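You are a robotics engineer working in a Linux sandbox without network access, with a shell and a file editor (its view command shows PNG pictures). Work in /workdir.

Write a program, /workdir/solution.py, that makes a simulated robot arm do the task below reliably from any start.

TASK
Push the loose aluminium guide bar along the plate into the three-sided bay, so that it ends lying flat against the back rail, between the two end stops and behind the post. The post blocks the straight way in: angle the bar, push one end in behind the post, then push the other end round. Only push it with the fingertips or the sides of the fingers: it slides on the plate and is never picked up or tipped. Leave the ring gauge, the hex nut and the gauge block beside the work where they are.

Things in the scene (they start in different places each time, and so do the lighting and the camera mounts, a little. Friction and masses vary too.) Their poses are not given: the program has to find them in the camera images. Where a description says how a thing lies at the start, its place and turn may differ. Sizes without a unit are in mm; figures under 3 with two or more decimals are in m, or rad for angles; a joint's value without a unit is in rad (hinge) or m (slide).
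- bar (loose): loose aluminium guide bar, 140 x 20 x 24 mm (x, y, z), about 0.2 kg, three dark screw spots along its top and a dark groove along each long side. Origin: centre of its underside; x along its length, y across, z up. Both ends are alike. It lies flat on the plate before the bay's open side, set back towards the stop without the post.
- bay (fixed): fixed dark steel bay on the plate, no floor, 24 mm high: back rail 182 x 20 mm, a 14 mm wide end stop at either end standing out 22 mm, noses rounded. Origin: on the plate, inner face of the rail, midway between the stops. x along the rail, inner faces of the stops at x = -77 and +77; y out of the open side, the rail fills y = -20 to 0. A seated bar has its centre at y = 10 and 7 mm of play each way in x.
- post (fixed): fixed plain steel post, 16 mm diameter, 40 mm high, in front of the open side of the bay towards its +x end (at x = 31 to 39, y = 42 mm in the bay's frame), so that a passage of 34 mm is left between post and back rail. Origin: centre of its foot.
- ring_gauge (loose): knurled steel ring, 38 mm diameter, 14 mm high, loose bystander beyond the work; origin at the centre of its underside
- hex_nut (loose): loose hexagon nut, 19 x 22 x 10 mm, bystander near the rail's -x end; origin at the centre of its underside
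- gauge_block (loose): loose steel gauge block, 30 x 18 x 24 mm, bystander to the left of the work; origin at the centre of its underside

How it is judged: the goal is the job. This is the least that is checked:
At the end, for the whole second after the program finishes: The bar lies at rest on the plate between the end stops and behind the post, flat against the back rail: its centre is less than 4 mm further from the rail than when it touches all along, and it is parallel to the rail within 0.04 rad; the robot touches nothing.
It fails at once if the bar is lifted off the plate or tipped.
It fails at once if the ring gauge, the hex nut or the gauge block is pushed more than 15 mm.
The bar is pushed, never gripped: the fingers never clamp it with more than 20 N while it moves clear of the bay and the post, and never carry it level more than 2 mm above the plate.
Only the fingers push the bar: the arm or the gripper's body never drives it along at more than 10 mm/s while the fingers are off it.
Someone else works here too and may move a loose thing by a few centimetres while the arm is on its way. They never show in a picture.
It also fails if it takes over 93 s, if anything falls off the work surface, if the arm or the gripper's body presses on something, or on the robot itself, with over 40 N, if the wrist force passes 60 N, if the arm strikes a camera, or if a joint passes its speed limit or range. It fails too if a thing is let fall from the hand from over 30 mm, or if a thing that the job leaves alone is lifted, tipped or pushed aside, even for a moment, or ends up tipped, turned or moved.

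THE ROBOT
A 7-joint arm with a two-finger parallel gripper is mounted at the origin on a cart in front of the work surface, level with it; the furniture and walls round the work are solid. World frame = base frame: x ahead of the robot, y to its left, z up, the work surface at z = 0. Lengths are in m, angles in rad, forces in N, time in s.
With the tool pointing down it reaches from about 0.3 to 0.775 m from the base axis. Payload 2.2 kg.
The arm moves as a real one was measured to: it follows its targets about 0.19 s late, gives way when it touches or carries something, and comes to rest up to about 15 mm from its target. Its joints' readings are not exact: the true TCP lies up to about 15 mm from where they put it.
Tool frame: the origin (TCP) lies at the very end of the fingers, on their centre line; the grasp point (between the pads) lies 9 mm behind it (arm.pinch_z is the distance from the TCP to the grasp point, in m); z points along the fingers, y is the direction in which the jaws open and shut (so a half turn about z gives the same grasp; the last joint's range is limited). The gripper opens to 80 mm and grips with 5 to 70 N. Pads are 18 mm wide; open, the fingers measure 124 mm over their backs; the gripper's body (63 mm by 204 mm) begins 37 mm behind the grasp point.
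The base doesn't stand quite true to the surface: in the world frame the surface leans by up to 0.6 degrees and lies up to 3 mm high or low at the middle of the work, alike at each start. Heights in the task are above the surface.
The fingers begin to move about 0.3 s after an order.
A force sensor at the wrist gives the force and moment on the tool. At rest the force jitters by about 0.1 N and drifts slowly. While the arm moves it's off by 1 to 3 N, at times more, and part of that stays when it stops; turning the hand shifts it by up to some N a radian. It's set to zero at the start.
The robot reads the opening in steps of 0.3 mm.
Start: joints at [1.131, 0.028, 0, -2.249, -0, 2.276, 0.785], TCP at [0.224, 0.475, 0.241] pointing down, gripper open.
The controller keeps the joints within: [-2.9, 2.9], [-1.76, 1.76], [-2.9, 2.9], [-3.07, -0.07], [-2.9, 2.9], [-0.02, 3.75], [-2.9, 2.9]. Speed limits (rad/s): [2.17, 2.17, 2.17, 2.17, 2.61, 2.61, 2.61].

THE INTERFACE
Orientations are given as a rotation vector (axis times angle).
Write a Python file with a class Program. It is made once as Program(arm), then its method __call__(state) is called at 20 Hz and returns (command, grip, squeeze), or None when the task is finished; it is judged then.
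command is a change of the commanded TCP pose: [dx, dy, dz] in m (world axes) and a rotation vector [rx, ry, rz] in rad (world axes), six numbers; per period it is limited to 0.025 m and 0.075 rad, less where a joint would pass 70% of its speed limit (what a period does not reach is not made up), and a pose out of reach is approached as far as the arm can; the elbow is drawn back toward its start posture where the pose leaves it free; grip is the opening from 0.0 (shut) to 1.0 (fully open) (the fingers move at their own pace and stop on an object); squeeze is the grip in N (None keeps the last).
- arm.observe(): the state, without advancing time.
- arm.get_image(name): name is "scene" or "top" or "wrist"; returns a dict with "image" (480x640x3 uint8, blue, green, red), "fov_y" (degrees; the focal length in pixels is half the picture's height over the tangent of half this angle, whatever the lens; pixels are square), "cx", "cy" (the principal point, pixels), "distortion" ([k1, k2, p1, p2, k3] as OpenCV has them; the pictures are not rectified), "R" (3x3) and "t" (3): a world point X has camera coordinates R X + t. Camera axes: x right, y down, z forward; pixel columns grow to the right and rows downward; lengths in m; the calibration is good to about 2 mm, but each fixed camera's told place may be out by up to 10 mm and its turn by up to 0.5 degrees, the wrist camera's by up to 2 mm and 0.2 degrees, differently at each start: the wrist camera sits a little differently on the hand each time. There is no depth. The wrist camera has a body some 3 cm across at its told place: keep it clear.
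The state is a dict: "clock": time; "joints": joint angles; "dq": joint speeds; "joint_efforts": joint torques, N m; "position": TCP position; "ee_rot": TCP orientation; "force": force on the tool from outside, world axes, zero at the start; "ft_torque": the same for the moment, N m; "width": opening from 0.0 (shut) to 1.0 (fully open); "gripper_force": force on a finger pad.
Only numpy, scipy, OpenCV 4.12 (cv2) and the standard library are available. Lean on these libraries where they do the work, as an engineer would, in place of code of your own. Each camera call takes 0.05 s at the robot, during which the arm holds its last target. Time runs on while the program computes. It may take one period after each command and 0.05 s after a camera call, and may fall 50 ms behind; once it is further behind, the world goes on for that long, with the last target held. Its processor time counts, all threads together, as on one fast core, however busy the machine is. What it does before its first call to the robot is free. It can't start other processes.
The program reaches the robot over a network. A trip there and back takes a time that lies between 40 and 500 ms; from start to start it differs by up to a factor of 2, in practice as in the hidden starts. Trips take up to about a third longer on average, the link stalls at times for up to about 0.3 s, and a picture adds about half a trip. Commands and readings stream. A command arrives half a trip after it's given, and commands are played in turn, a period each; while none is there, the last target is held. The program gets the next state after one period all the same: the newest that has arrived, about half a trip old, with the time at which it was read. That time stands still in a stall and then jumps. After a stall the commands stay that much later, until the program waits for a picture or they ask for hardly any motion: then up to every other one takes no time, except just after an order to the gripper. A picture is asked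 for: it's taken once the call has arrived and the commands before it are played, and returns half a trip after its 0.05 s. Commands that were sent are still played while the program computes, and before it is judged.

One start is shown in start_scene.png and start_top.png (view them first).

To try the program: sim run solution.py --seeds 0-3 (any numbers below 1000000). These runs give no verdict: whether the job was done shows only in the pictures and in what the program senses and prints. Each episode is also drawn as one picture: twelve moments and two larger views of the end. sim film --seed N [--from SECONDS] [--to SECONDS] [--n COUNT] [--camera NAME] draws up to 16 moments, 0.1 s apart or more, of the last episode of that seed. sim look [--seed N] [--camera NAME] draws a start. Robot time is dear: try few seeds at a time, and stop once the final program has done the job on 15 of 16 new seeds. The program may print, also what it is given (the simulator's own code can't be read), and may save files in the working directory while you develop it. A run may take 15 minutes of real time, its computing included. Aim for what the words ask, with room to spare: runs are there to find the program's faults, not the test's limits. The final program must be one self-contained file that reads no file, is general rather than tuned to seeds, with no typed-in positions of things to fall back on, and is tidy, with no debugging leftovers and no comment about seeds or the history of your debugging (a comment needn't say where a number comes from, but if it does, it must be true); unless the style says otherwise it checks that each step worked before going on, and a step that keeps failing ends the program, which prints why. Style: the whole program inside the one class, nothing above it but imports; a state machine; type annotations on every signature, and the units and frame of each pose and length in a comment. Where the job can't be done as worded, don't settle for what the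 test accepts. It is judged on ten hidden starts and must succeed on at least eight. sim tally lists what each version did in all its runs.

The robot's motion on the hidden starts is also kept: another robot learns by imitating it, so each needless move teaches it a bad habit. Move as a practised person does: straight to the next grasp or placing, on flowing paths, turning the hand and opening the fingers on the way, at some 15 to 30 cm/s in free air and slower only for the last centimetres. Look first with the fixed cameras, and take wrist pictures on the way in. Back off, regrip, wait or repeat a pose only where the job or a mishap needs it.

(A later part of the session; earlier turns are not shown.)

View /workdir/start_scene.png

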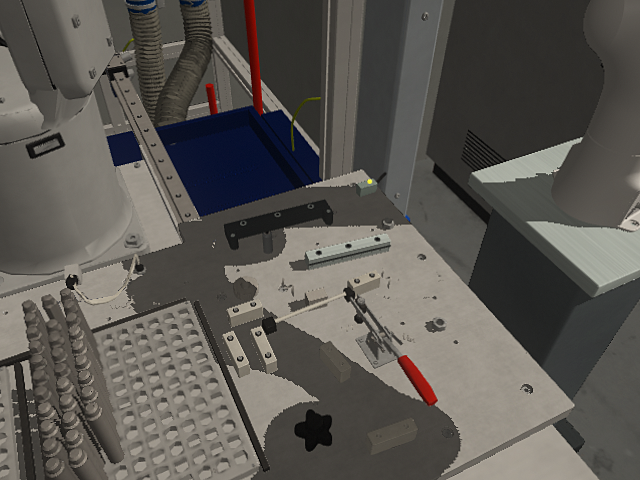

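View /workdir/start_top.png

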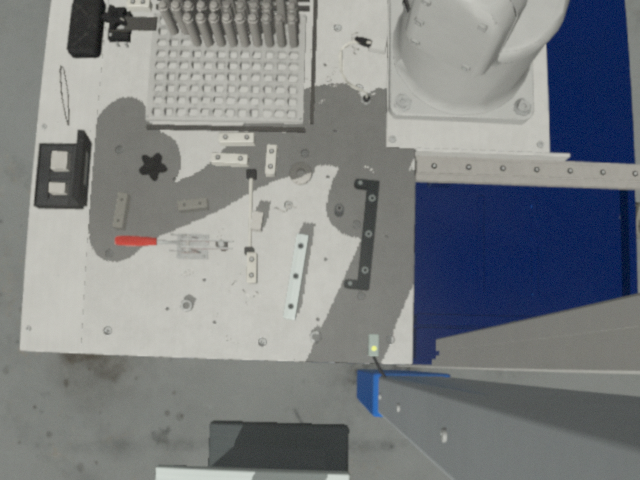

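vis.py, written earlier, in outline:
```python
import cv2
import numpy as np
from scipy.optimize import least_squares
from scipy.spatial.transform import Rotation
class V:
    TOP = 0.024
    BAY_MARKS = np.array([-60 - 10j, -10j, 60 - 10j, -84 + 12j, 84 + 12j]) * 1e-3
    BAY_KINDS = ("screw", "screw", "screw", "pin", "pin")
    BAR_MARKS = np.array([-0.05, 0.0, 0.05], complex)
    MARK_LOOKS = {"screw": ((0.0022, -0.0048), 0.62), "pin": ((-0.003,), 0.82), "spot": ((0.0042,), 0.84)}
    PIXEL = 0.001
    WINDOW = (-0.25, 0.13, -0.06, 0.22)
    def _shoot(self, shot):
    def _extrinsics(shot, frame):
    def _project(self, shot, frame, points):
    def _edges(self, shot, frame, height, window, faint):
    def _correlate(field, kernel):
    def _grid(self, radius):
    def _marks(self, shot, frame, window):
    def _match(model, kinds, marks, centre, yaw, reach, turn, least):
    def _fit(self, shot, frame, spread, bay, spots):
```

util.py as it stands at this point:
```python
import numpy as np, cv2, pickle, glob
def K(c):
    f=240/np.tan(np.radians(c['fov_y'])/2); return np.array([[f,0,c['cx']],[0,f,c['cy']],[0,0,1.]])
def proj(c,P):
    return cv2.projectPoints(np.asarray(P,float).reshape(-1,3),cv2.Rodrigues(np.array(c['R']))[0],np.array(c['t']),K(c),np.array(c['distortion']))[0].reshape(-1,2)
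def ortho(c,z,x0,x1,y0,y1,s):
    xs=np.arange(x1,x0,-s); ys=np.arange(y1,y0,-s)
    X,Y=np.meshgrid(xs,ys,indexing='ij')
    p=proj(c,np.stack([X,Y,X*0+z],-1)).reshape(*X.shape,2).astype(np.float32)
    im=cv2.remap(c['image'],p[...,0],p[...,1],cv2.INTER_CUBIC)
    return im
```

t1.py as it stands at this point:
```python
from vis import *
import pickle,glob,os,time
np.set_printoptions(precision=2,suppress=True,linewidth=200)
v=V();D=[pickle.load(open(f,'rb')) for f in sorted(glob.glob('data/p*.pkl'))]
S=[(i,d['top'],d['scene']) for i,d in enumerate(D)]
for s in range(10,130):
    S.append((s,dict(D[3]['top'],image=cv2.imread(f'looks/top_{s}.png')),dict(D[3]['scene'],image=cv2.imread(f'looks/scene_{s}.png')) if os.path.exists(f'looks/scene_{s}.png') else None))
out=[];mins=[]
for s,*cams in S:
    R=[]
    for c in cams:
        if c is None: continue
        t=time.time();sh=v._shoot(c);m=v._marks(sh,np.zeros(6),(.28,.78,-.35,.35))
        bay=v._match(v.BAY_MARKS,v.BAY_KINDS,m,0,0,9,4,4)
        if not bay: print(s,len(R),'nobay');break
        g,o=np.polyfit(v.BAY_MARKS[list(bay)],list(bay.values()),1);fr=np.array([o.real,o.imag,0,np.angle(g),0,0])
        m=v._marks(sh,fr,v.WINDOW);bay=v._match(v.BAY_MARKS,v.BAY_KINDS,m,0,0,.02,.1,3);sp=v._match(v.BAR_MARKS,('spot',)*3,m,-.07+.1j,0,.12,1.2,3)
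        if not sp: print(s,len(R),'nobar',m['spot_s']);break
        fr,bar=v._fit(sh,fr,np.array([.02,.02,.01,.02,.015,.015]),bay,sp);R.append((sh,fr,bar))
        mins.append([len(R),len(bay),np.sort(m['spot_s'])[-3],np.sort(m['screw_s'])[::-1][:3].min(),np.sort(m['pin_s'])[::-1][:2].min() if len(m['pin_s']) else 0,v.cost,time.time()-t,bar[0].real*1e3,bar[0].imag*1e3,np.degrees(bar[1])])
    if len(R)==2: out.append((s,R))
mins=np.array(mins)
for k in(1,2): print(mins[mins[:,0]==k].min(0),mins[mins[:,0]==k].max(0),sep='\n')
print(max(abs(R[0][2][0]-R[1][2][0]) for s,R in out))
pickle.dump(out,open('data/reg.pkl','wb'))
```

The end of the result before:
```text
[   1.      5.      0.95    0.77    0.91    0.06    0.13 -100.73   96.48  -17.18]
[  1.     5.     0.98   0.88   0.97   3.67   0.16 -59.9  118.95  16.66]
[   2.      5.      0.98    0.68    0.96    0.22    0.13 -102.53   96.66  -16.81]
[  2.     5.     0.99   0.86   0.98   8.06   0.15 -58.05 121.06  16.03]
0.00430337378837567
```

```bash
cd /workdir; cat > t2.py <<'E'
from vis import *
from util import proj
import pickle,time
class W(V):
    def lines(self,sh,fr,h):
        e=self._edges(sh,fr,h,self.WINDOW,0.012)
        return e*e
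    def outline(self,half,rad,turn):
        g=self._grid(np.hypot(half.real,half.imag)+rad)*np.exp(-1j*turn)
        dx,dy=np.abs(g.real)-half.real,np.abs(g.imag)-half.imag
        if rad: d=np.abs(g)-rad; n=np.exp(2j*np.angle(g))
        else: d=np.maximum(dx,dy); n=np.where(dx>dy,1,-1)
        w=np.exp(-.5*(d/.0009)**2)
        return w/w.sum()*n*np.exp(2j*turn)
v=W();out=pickle.load(open('data/reg.pkl','rb'));T=[]
for s,R in out:
    t=time.time();res=[]
    for name,h,ks in(('nut',.010,[(v.outline(0j,.0102,0)+v.outline(0j,.005,0)*.5)/1.5]),('ring',.014,[v.outline(0j,.019,0)]),('block',.024,[v.outline(.015+.009j,0,a) for a in np.arange(12)*np.pi/12])):
        L=[v.lines(sh,fr,h) for sh,fr,_ in R]
        sc=np.array([[cv2.dilate(v._correlate(l,k),np.ones((3,3))) for l in L] for k in ks])
        m=np.sqrt(np.clip(sc,0,1).prod(1)); a=m.argmax(0); m=m.max(0)
        X,Y=np.meshgrid(np.arange(m.shape[1])*.001-.25,np.arange(m.shape[0])*.001-.06);P=X+1j*Y
        b=R[0][2];q=(P-b[0])*np.exp(-1j*b[1]);m[(abs(q.real)<.078)&(abs(q.imag)<.018)]=0
        m[(abs(X)<.1)&(Y<.025)&(Y>-.03)]=0
        for k in range(3):
            r,c=np.unravel_index(m.argmax(),m.shape);res.append((name,k,c,r,float(m[r,c]),a[r,c]));cv2.circle(m,(int(c),int(r)),15,0,-1)
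    t=time.time()-t
    sh,fr,_=R[0];Rr,tt=v._extrinsics(sh,fr);c=dict(sh,R=Rr,t=tt)
    p=proj(c,np.dstack([X,Y,X*0+.015])).reshape(*X.shape,2).astype(np.float32);im=cv2.remap(sh['image'],p[...,0],p[...,1],1)[::-1].copy()
    for name,k,c,r,sc,a in res:
        if sc>.25:
            col={'nut':(0,0,255),'ring':(0,140,0),'block':(255,0,0)}[name];cv2.circle(im,(int(c),int(279-r)),3,col,-1);cv2.putText(im,f'{sc*100:.0f}',(int(c)+5,int(279-r)+{'nut':-8,'ring':5,'block':18}[name]),0,.5,col,1,cv2.LINE_AA)
    cv2.putText(im,str(s),(3,20),0,.7,(0,255,255),2);T.append(im[20:260,30:360] if 0 else im)
print(t,len(T))
while len(T)%35:T.append(T[0]*0)
for k,n in enumerate('ab'): cv2.imwrite(n+'.png',np.vstack([np.hstack(T[k*35+j:k*35+j+5]) for j in range(0,35,5)]))
E
OMP_NUM_THREADS=1 python3 t2.py
```

View /workdir/a.png

View /workdir/b.png

```text
Traceback (most recent call last):
  File "/workdir/t2.py", line 18, in <module>
    for name,h,ks in(('nut',.010,[(v.outline(0j,.0102,0)+v.outline(0j,.005,0)*.5)/1.5]),('ring',.014,[v.outline(0j,.019,0)]),('block',.024,[v.outline(.015+.009j,0,a) for a in np.arange(12)*np.pi/12])):
                                   ~~~~~~~~~~~~~~~~~~~~~^~~~~~~~~~~~~~~~~~~~~~~~
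ValueError: operands could not be broadcast together with shapes (25,25) (15,15)
```

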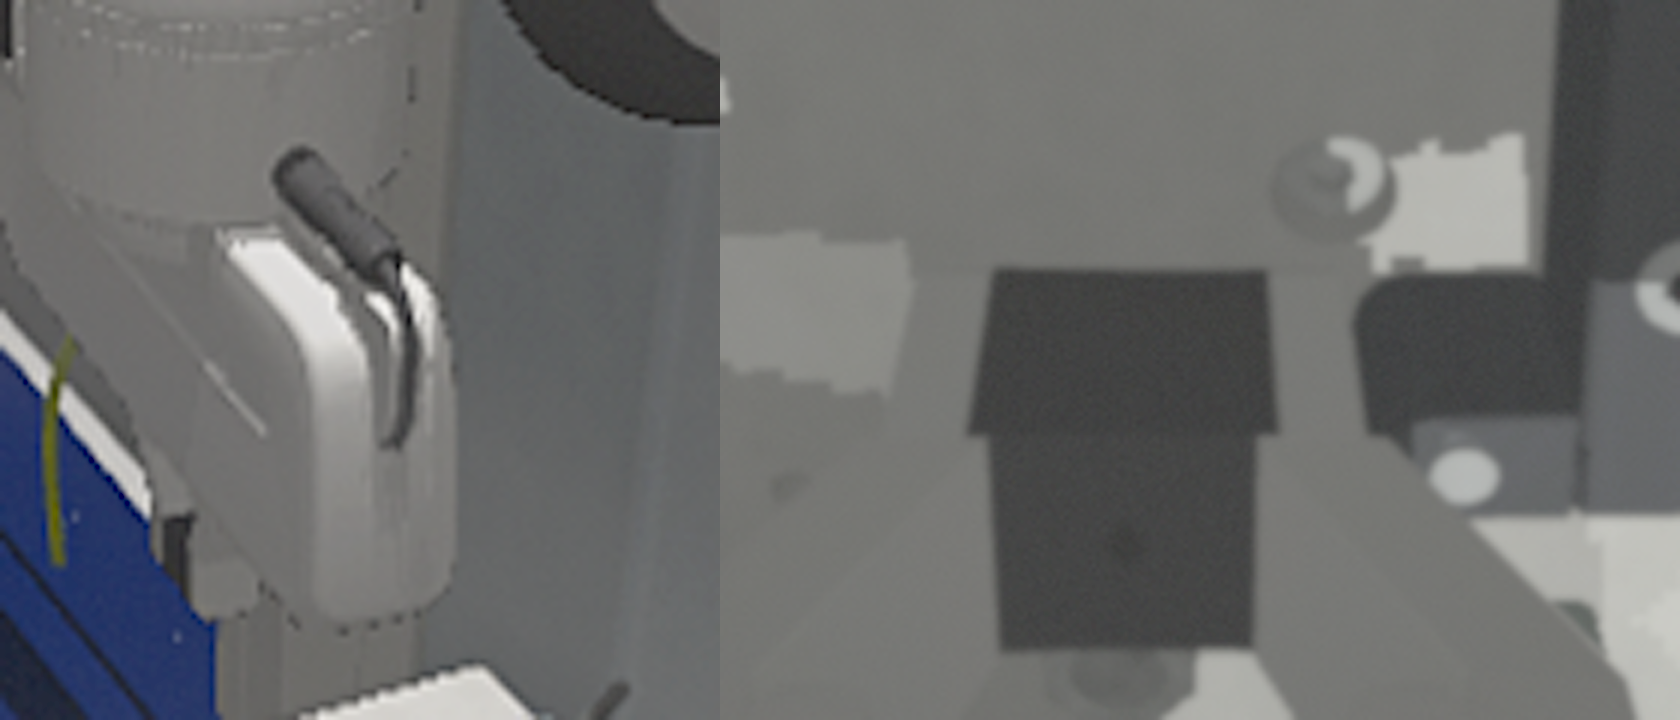

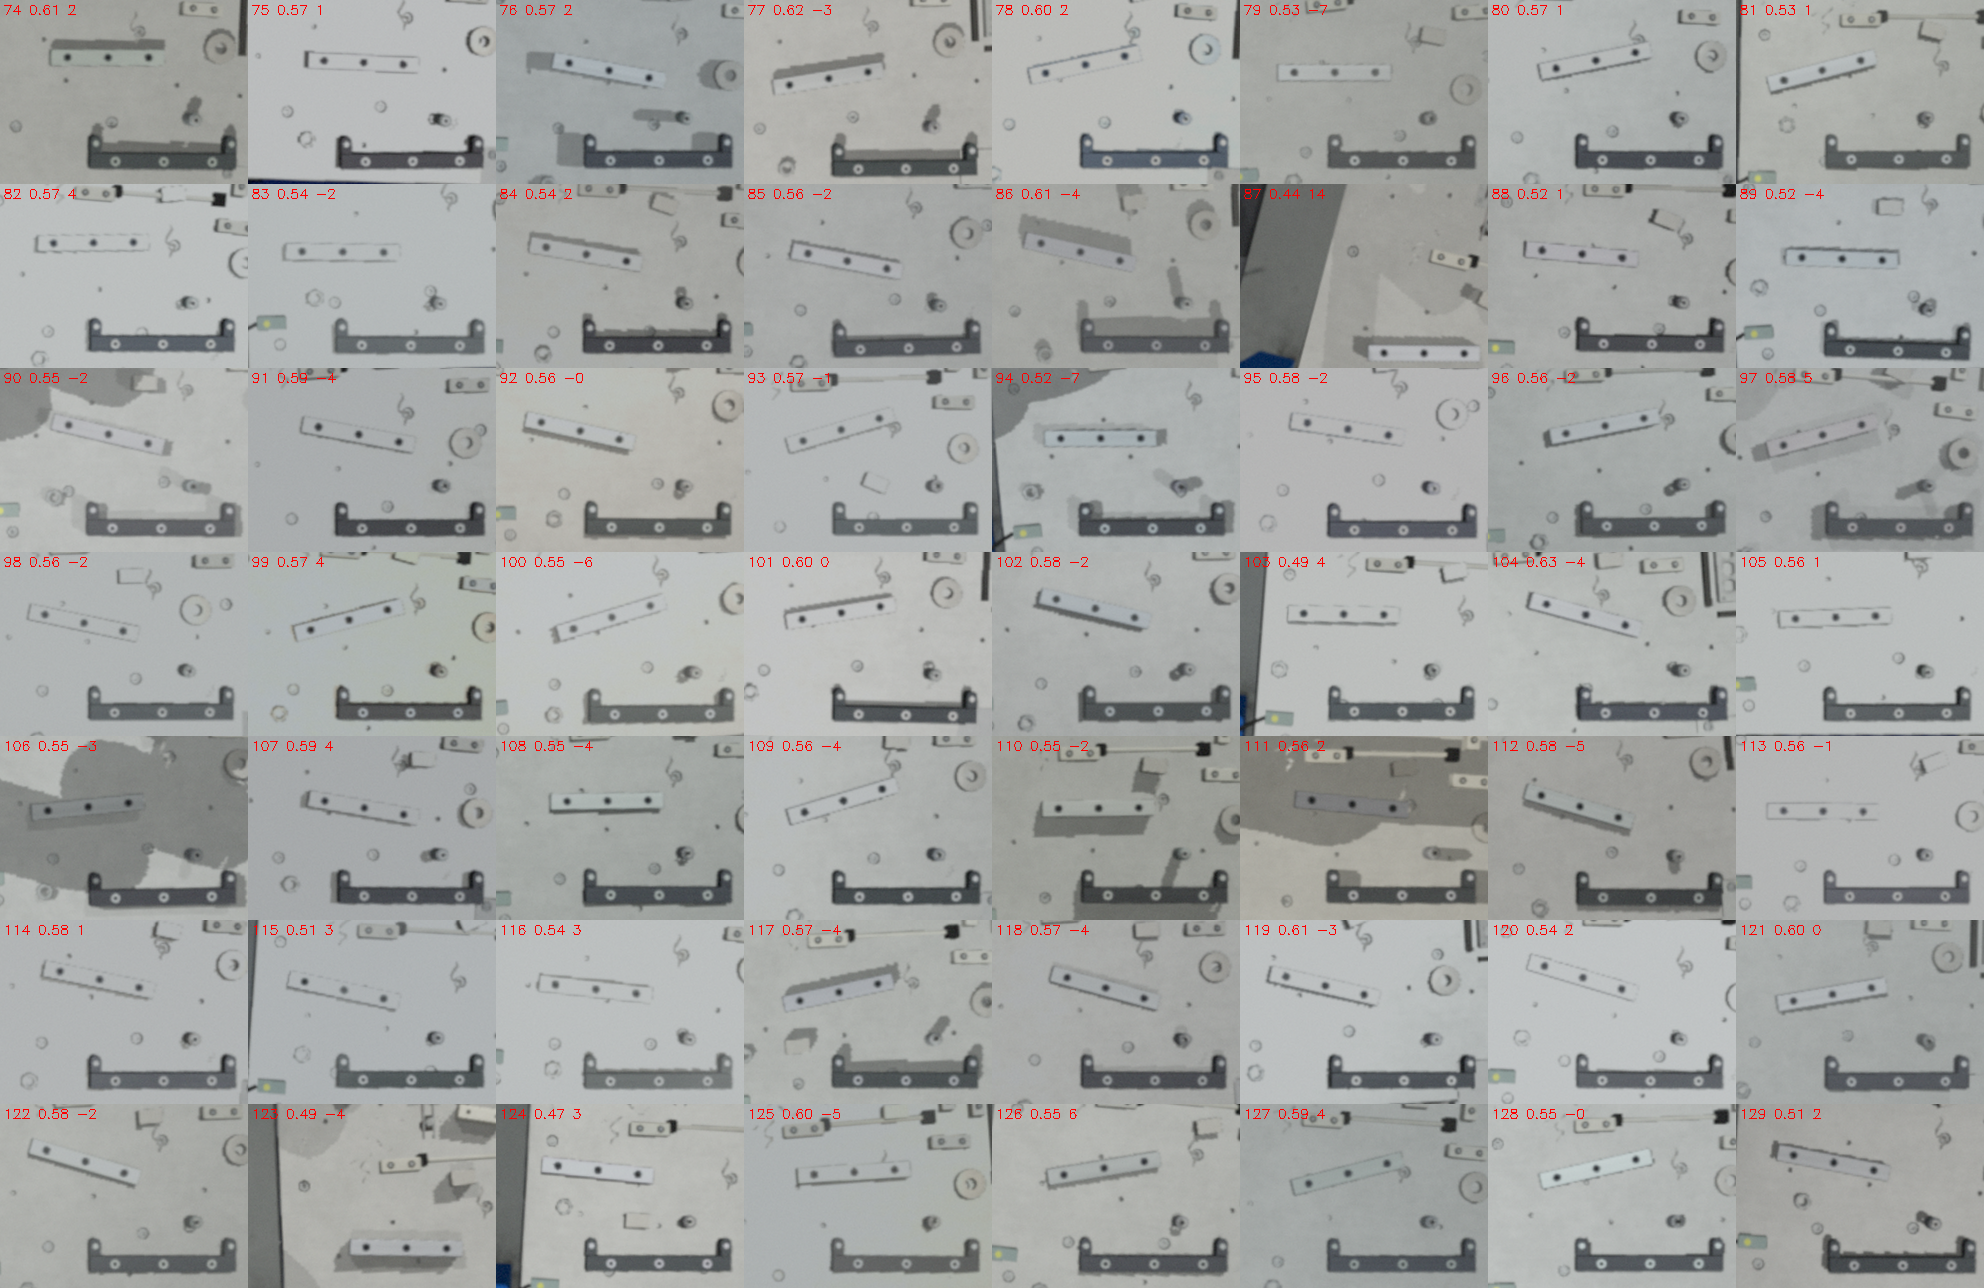

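```bash
cd /workdir; sed -i 's/v.outline(0j,.005,0)\*.5/np.pad(v.outline(0j,.005,0),5)*.5/' t2.py; OMP_NUM_THREADS=1 python3 t2.py
```

View /workdir/a.png

View /workdir/b.png

```text
0.3114445209503174 64
```

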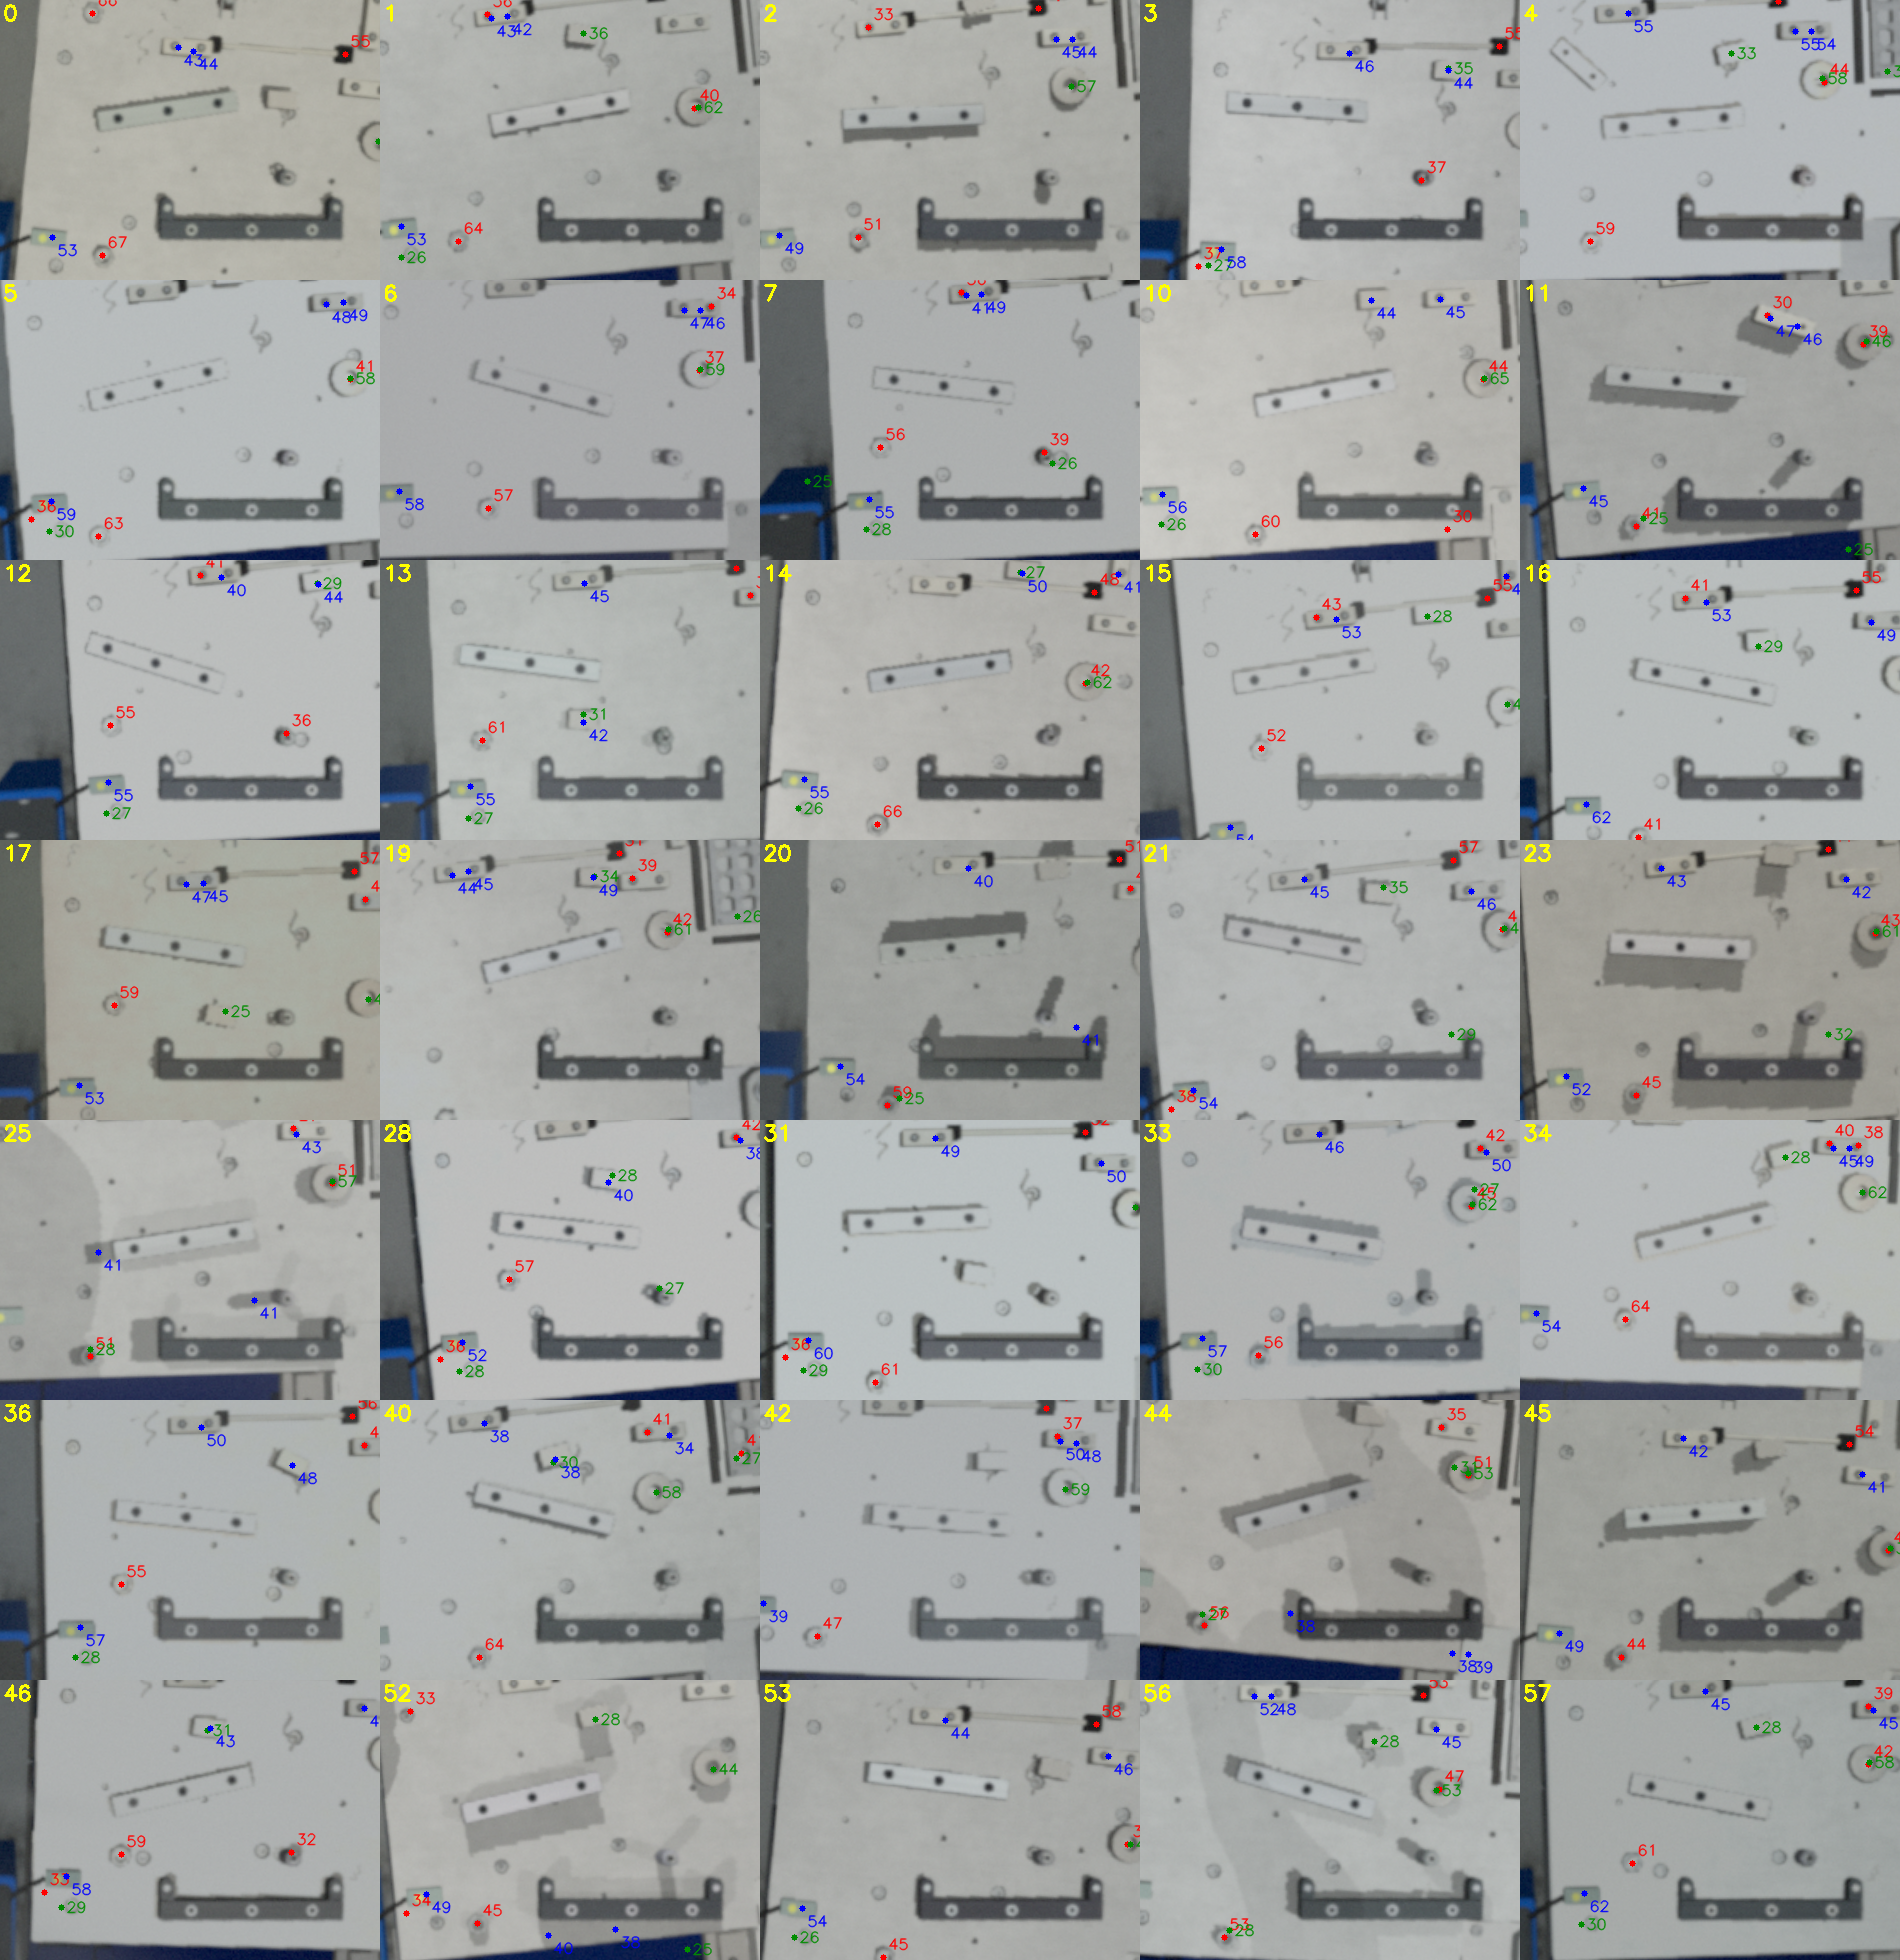

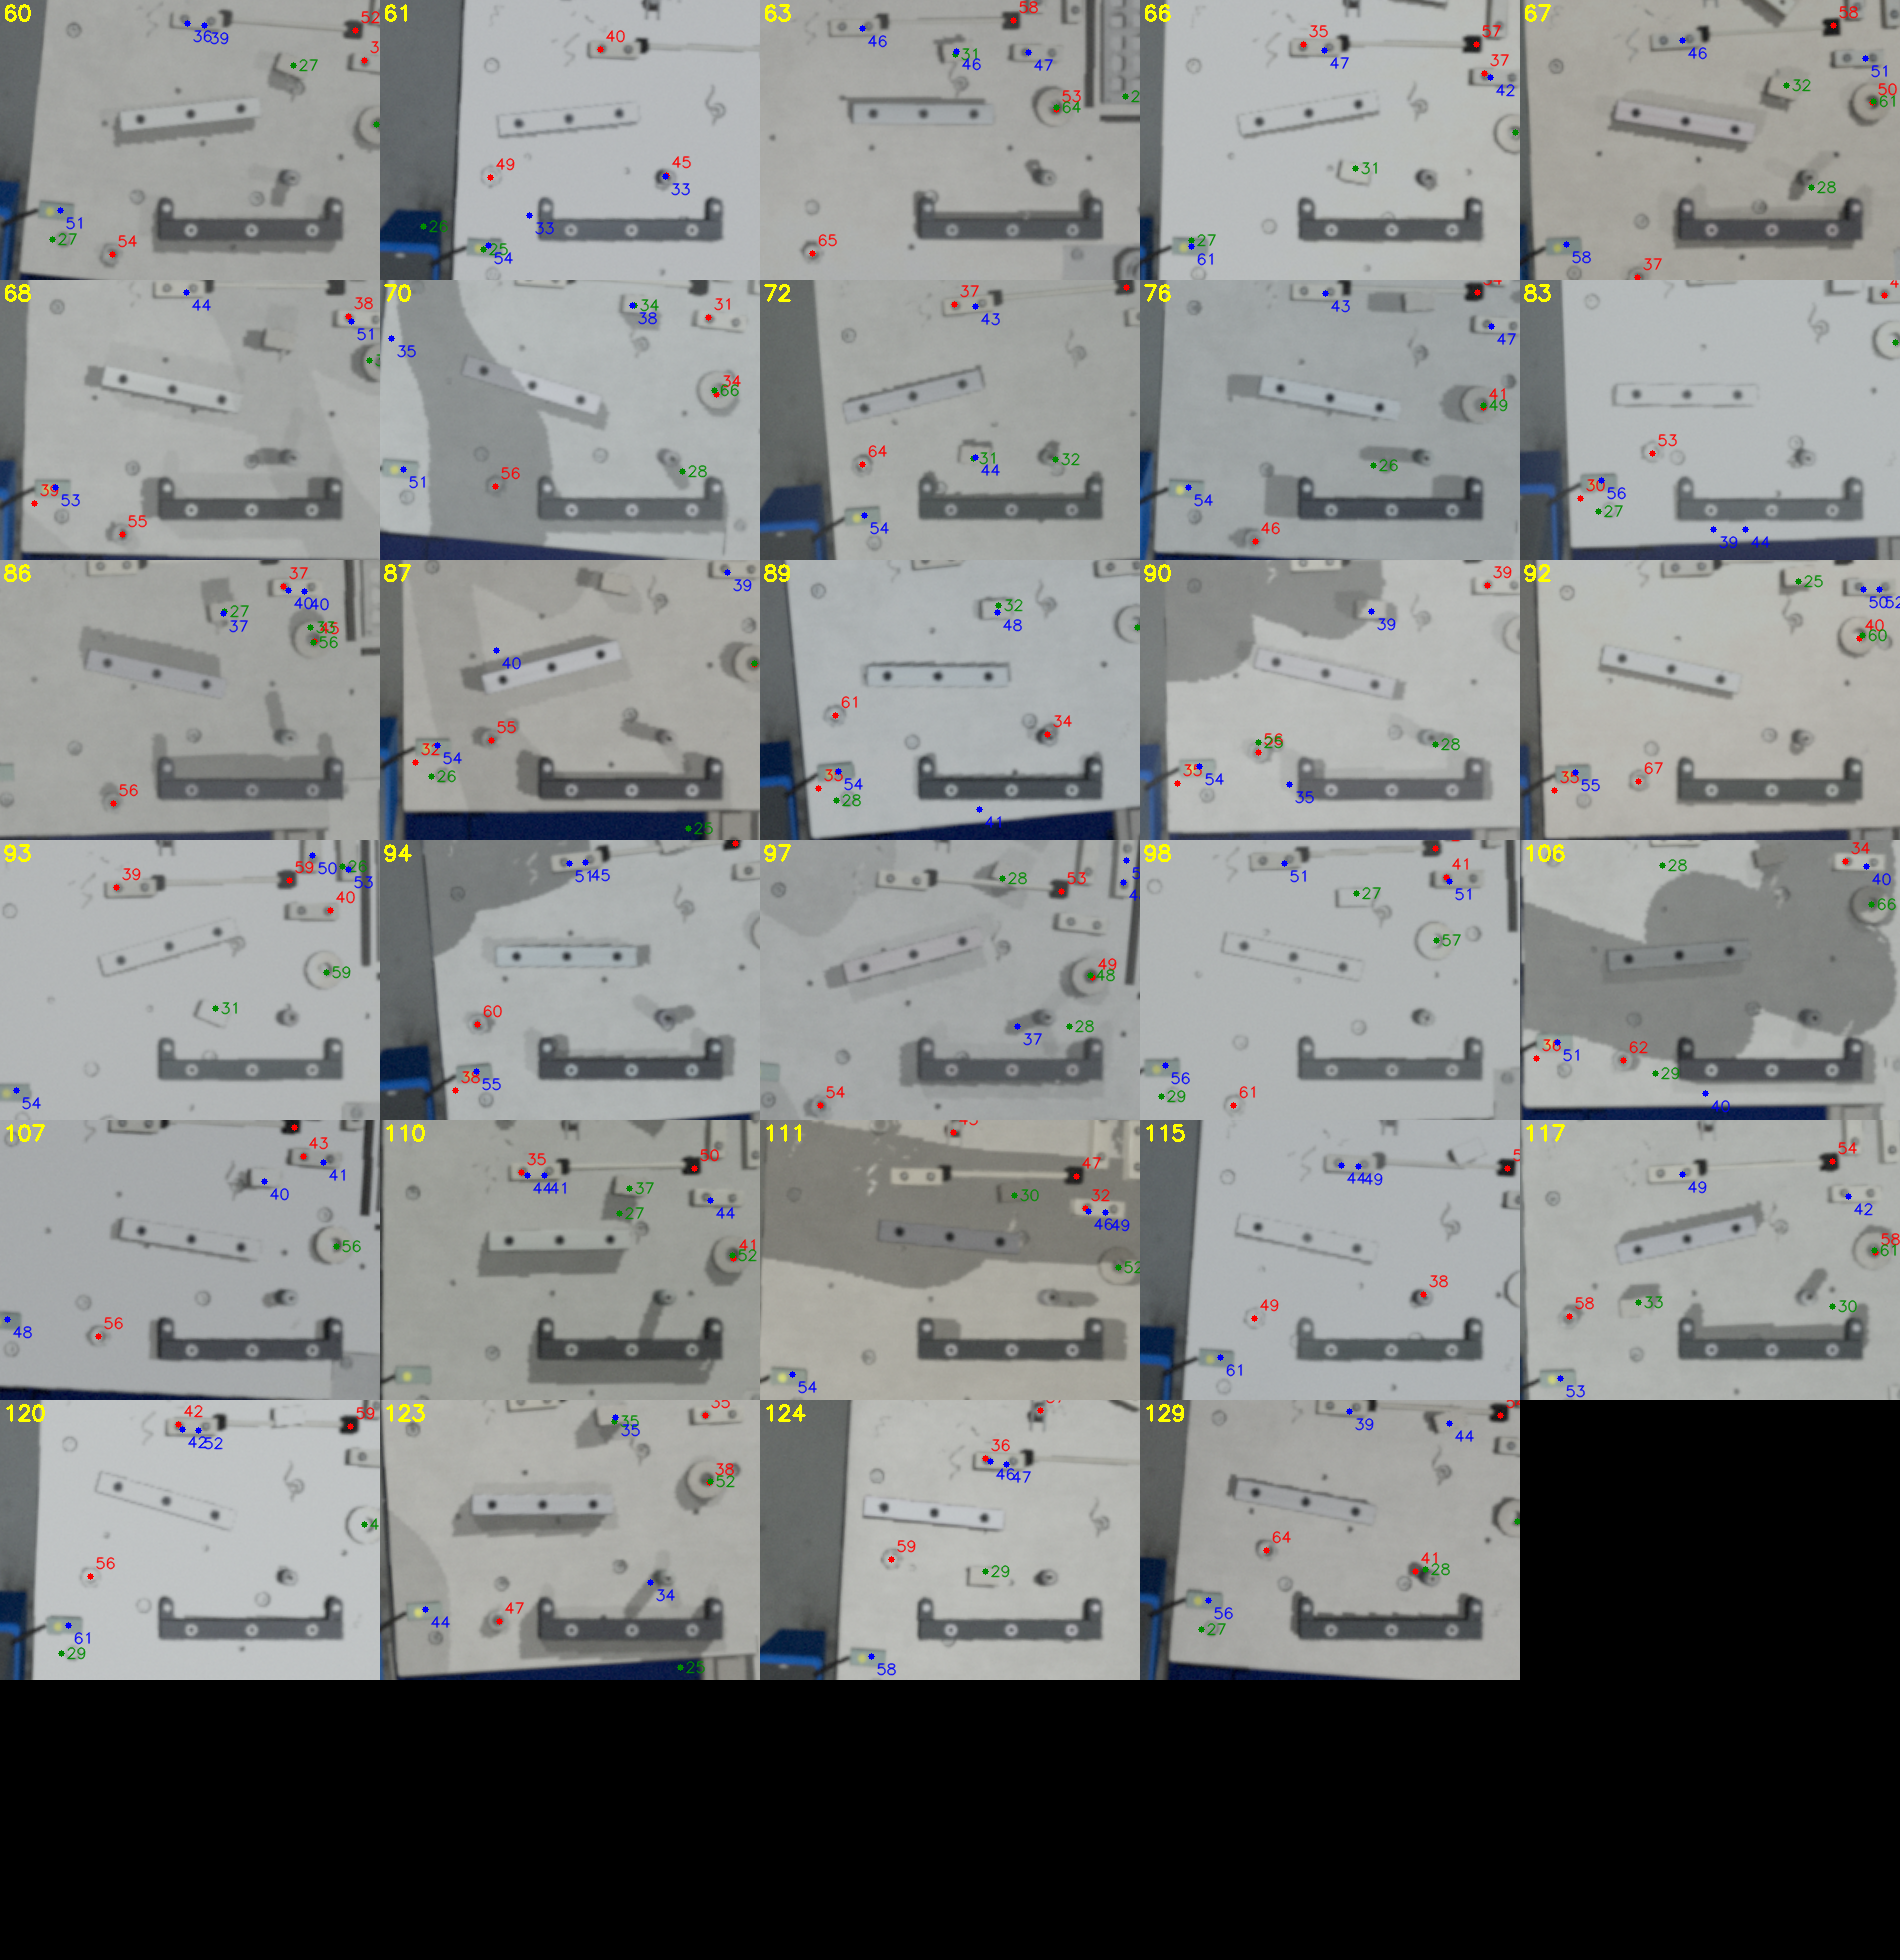

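```bash
cd /workdir; cat > t3.py <<'E'
from vis import *
from util import proj
import pickle,time
class W(V):
    def strokes(self,segs):
        g=self._grid(.022);k=0
        for a,b in segs:
            u=(b-a)/abs(b-a);q=(g-a)/u
            k=k+np.exp(-.5*(q.imag/.0009)**2)*((q.real>0)&(q.real<abs(b-a)))*(-u*u)
        return k/(sum(abs(b-a) for a,b in segs)*2.256/self.PIXEL)
v=W();out=pickle.load(open('data/reg.pkl','rb'));T=[]
for s,R in out:
    t=time.time();res=[]
    (s0,f0,b),(s1,f1,_)=R
    top=v._edges(s0,f0,.024,v.WINDOW,.008)**2; L=[v._edges(s1,f1,h,v.WINDOW,.02)**2 for h in(.024,.012,0)]
    Rr,tt=v._extrinsics(s1,f1);eye=-Rr.T@tt;lean=(complex(*eye[:2])-(-.05+.1j))/eye[2]*.011
    sc=[]
    for a in np.arange(12)*np.pi/12:
        c=np.array([15+9j,-15+9j,-15-9j,15-9j])*1e-3*np.exp(1j*a);sides=list(zip(c,np.roll(c,-1)))
        near=[(p,q) for p,q in sides if ((q-p)/1j/lean).real>0]
        ends=[p for e in near for p in e];ends=[p for p in ends if ends.count(p)==1]
        kn=v.strokes(near)
        parts=[v._correlate(top,v.strokes(sides)),v._correlate(L[0],kn),v._correlate(L[1],v.strokes([(p-lean,p+lean) for p in ends])),v._correlate(L[2],kn)]
        sc.append(np.prod([np.clip(cv2.dilate(p,np.ones((3,3))),0,1) for p in parts],0)**.25)
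    m=np.max(sc,0)
    X,Y=np.meshgrid(np.arange(m.shape[1])*.001-.25,np.arange(m.shape[0])*.001-.06);P=X+1j*Y
    q=(P-b[0])*np.exp(-1j*b[1]);m[(abs(q.real)<.078)&(abs(q.imag)<.018)]=0
    m[(abs(X)<.1)&(Y<.025)]=0
    for k in range(7):
        r,c=np.unravel_index(m.argmax(),m.shape);res.append((c,r,float(m[r,c])));cv2.circle(m,(int(c),int(r)),15,0,-1)
    t=time.time()-t
    c=dict(s1,R=Rr,t=tt)
    p=proj(c,np.dstack([X,Y,X*0+.024])).reshape(*X.shape,2).astype(np.float32);im=cv2.remap(s1['image'],p[...,0],p[...,1],1)[::-1].copy()
    for c,r,sc in res:
        if sc>.27:
            col=(0,0,255);cv2.circle(im,(int(c),int(279-r)),3,col,-1);cv2.putText(im,f'{sc*100:.0f}',(int(c)+5,int(279-r)+18),0,.55,col,2,cv2.LINE_AA)
    cv2.putText(im,str(s),(3,20),0,.7,(0,255,255),2);T.append(im[:250,40:])
print(t,len(T))
while len(T)%36:T.append(T[0]*0)
for k,n in enumerate('ab'): cv2.imwrite(n+'.png',np.vstack([np.hstack(T[k*36+j:k*36+j+6]) for j in range(0,36-6*k,6)]))
E
OMP_NUM_THREADS=1 python3 t3.py
```

View /workdir/a.png

View /workdir/b.png

```text
0.5920705795288086 64
```

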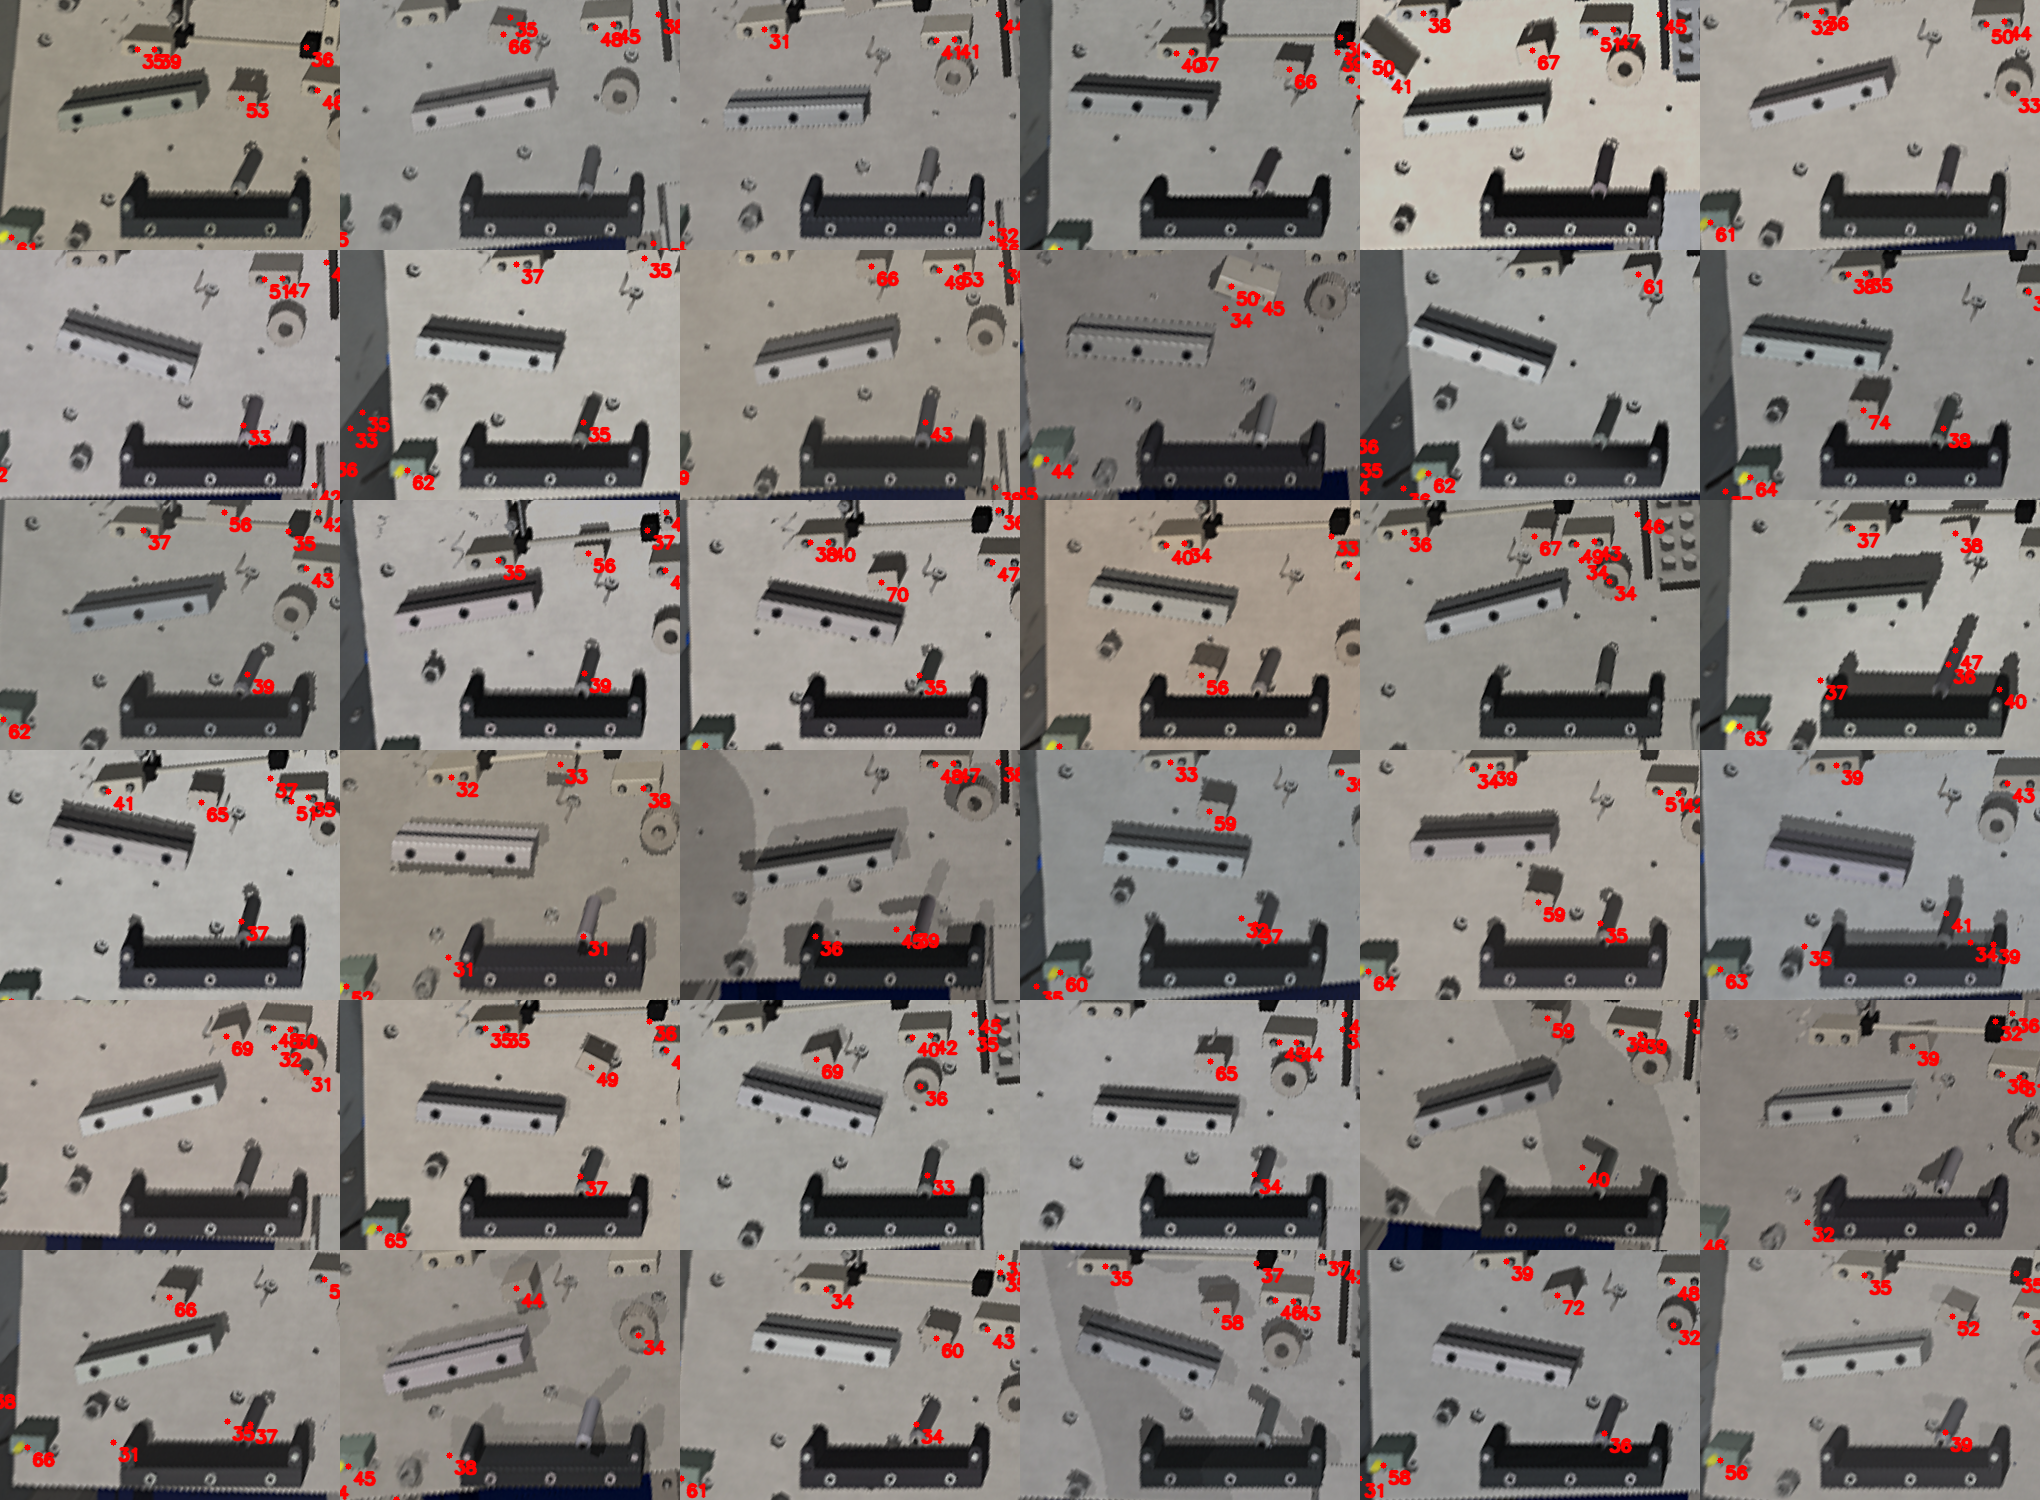

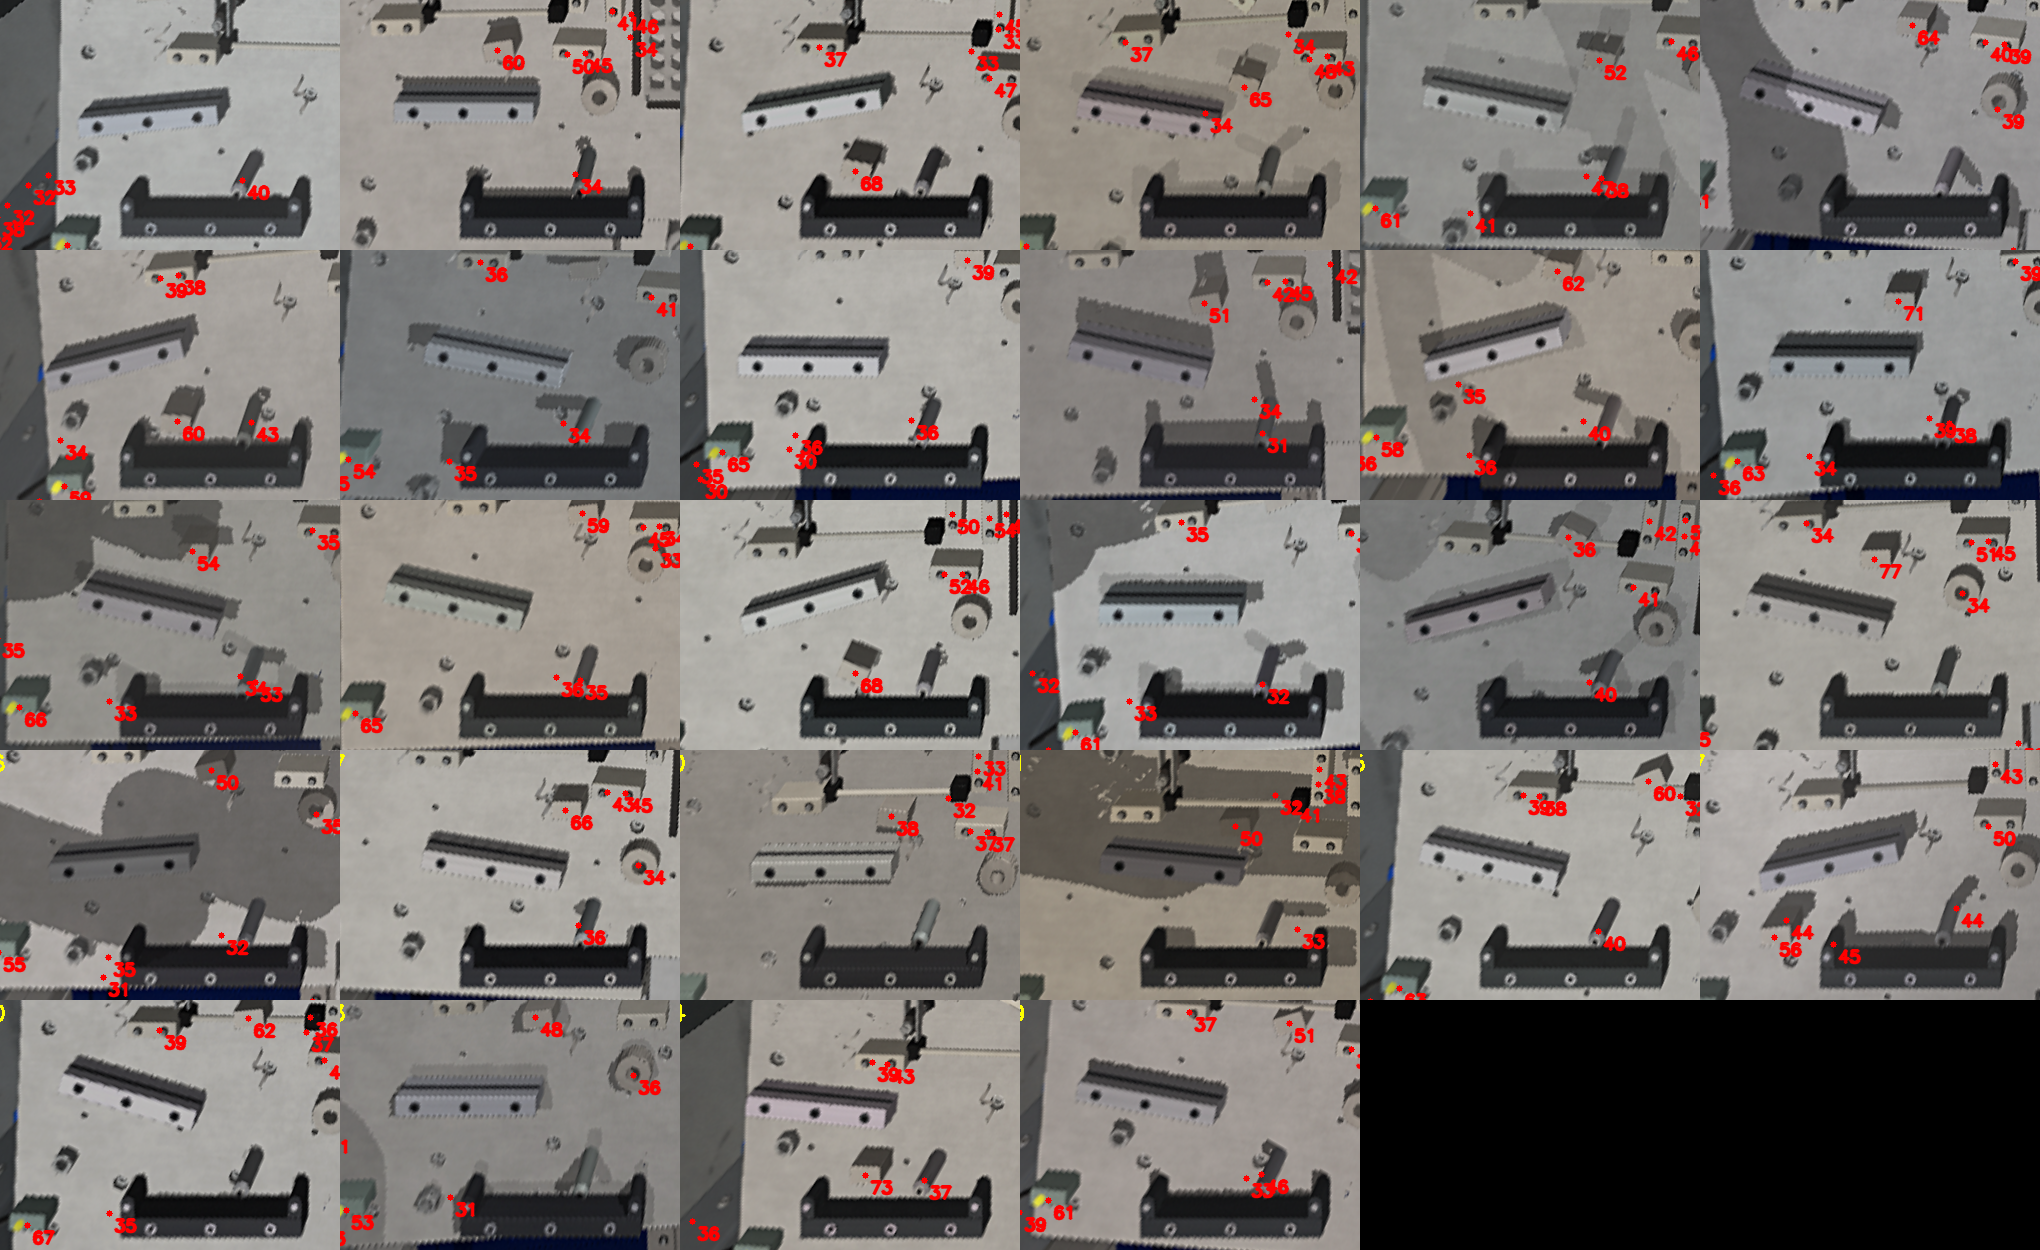

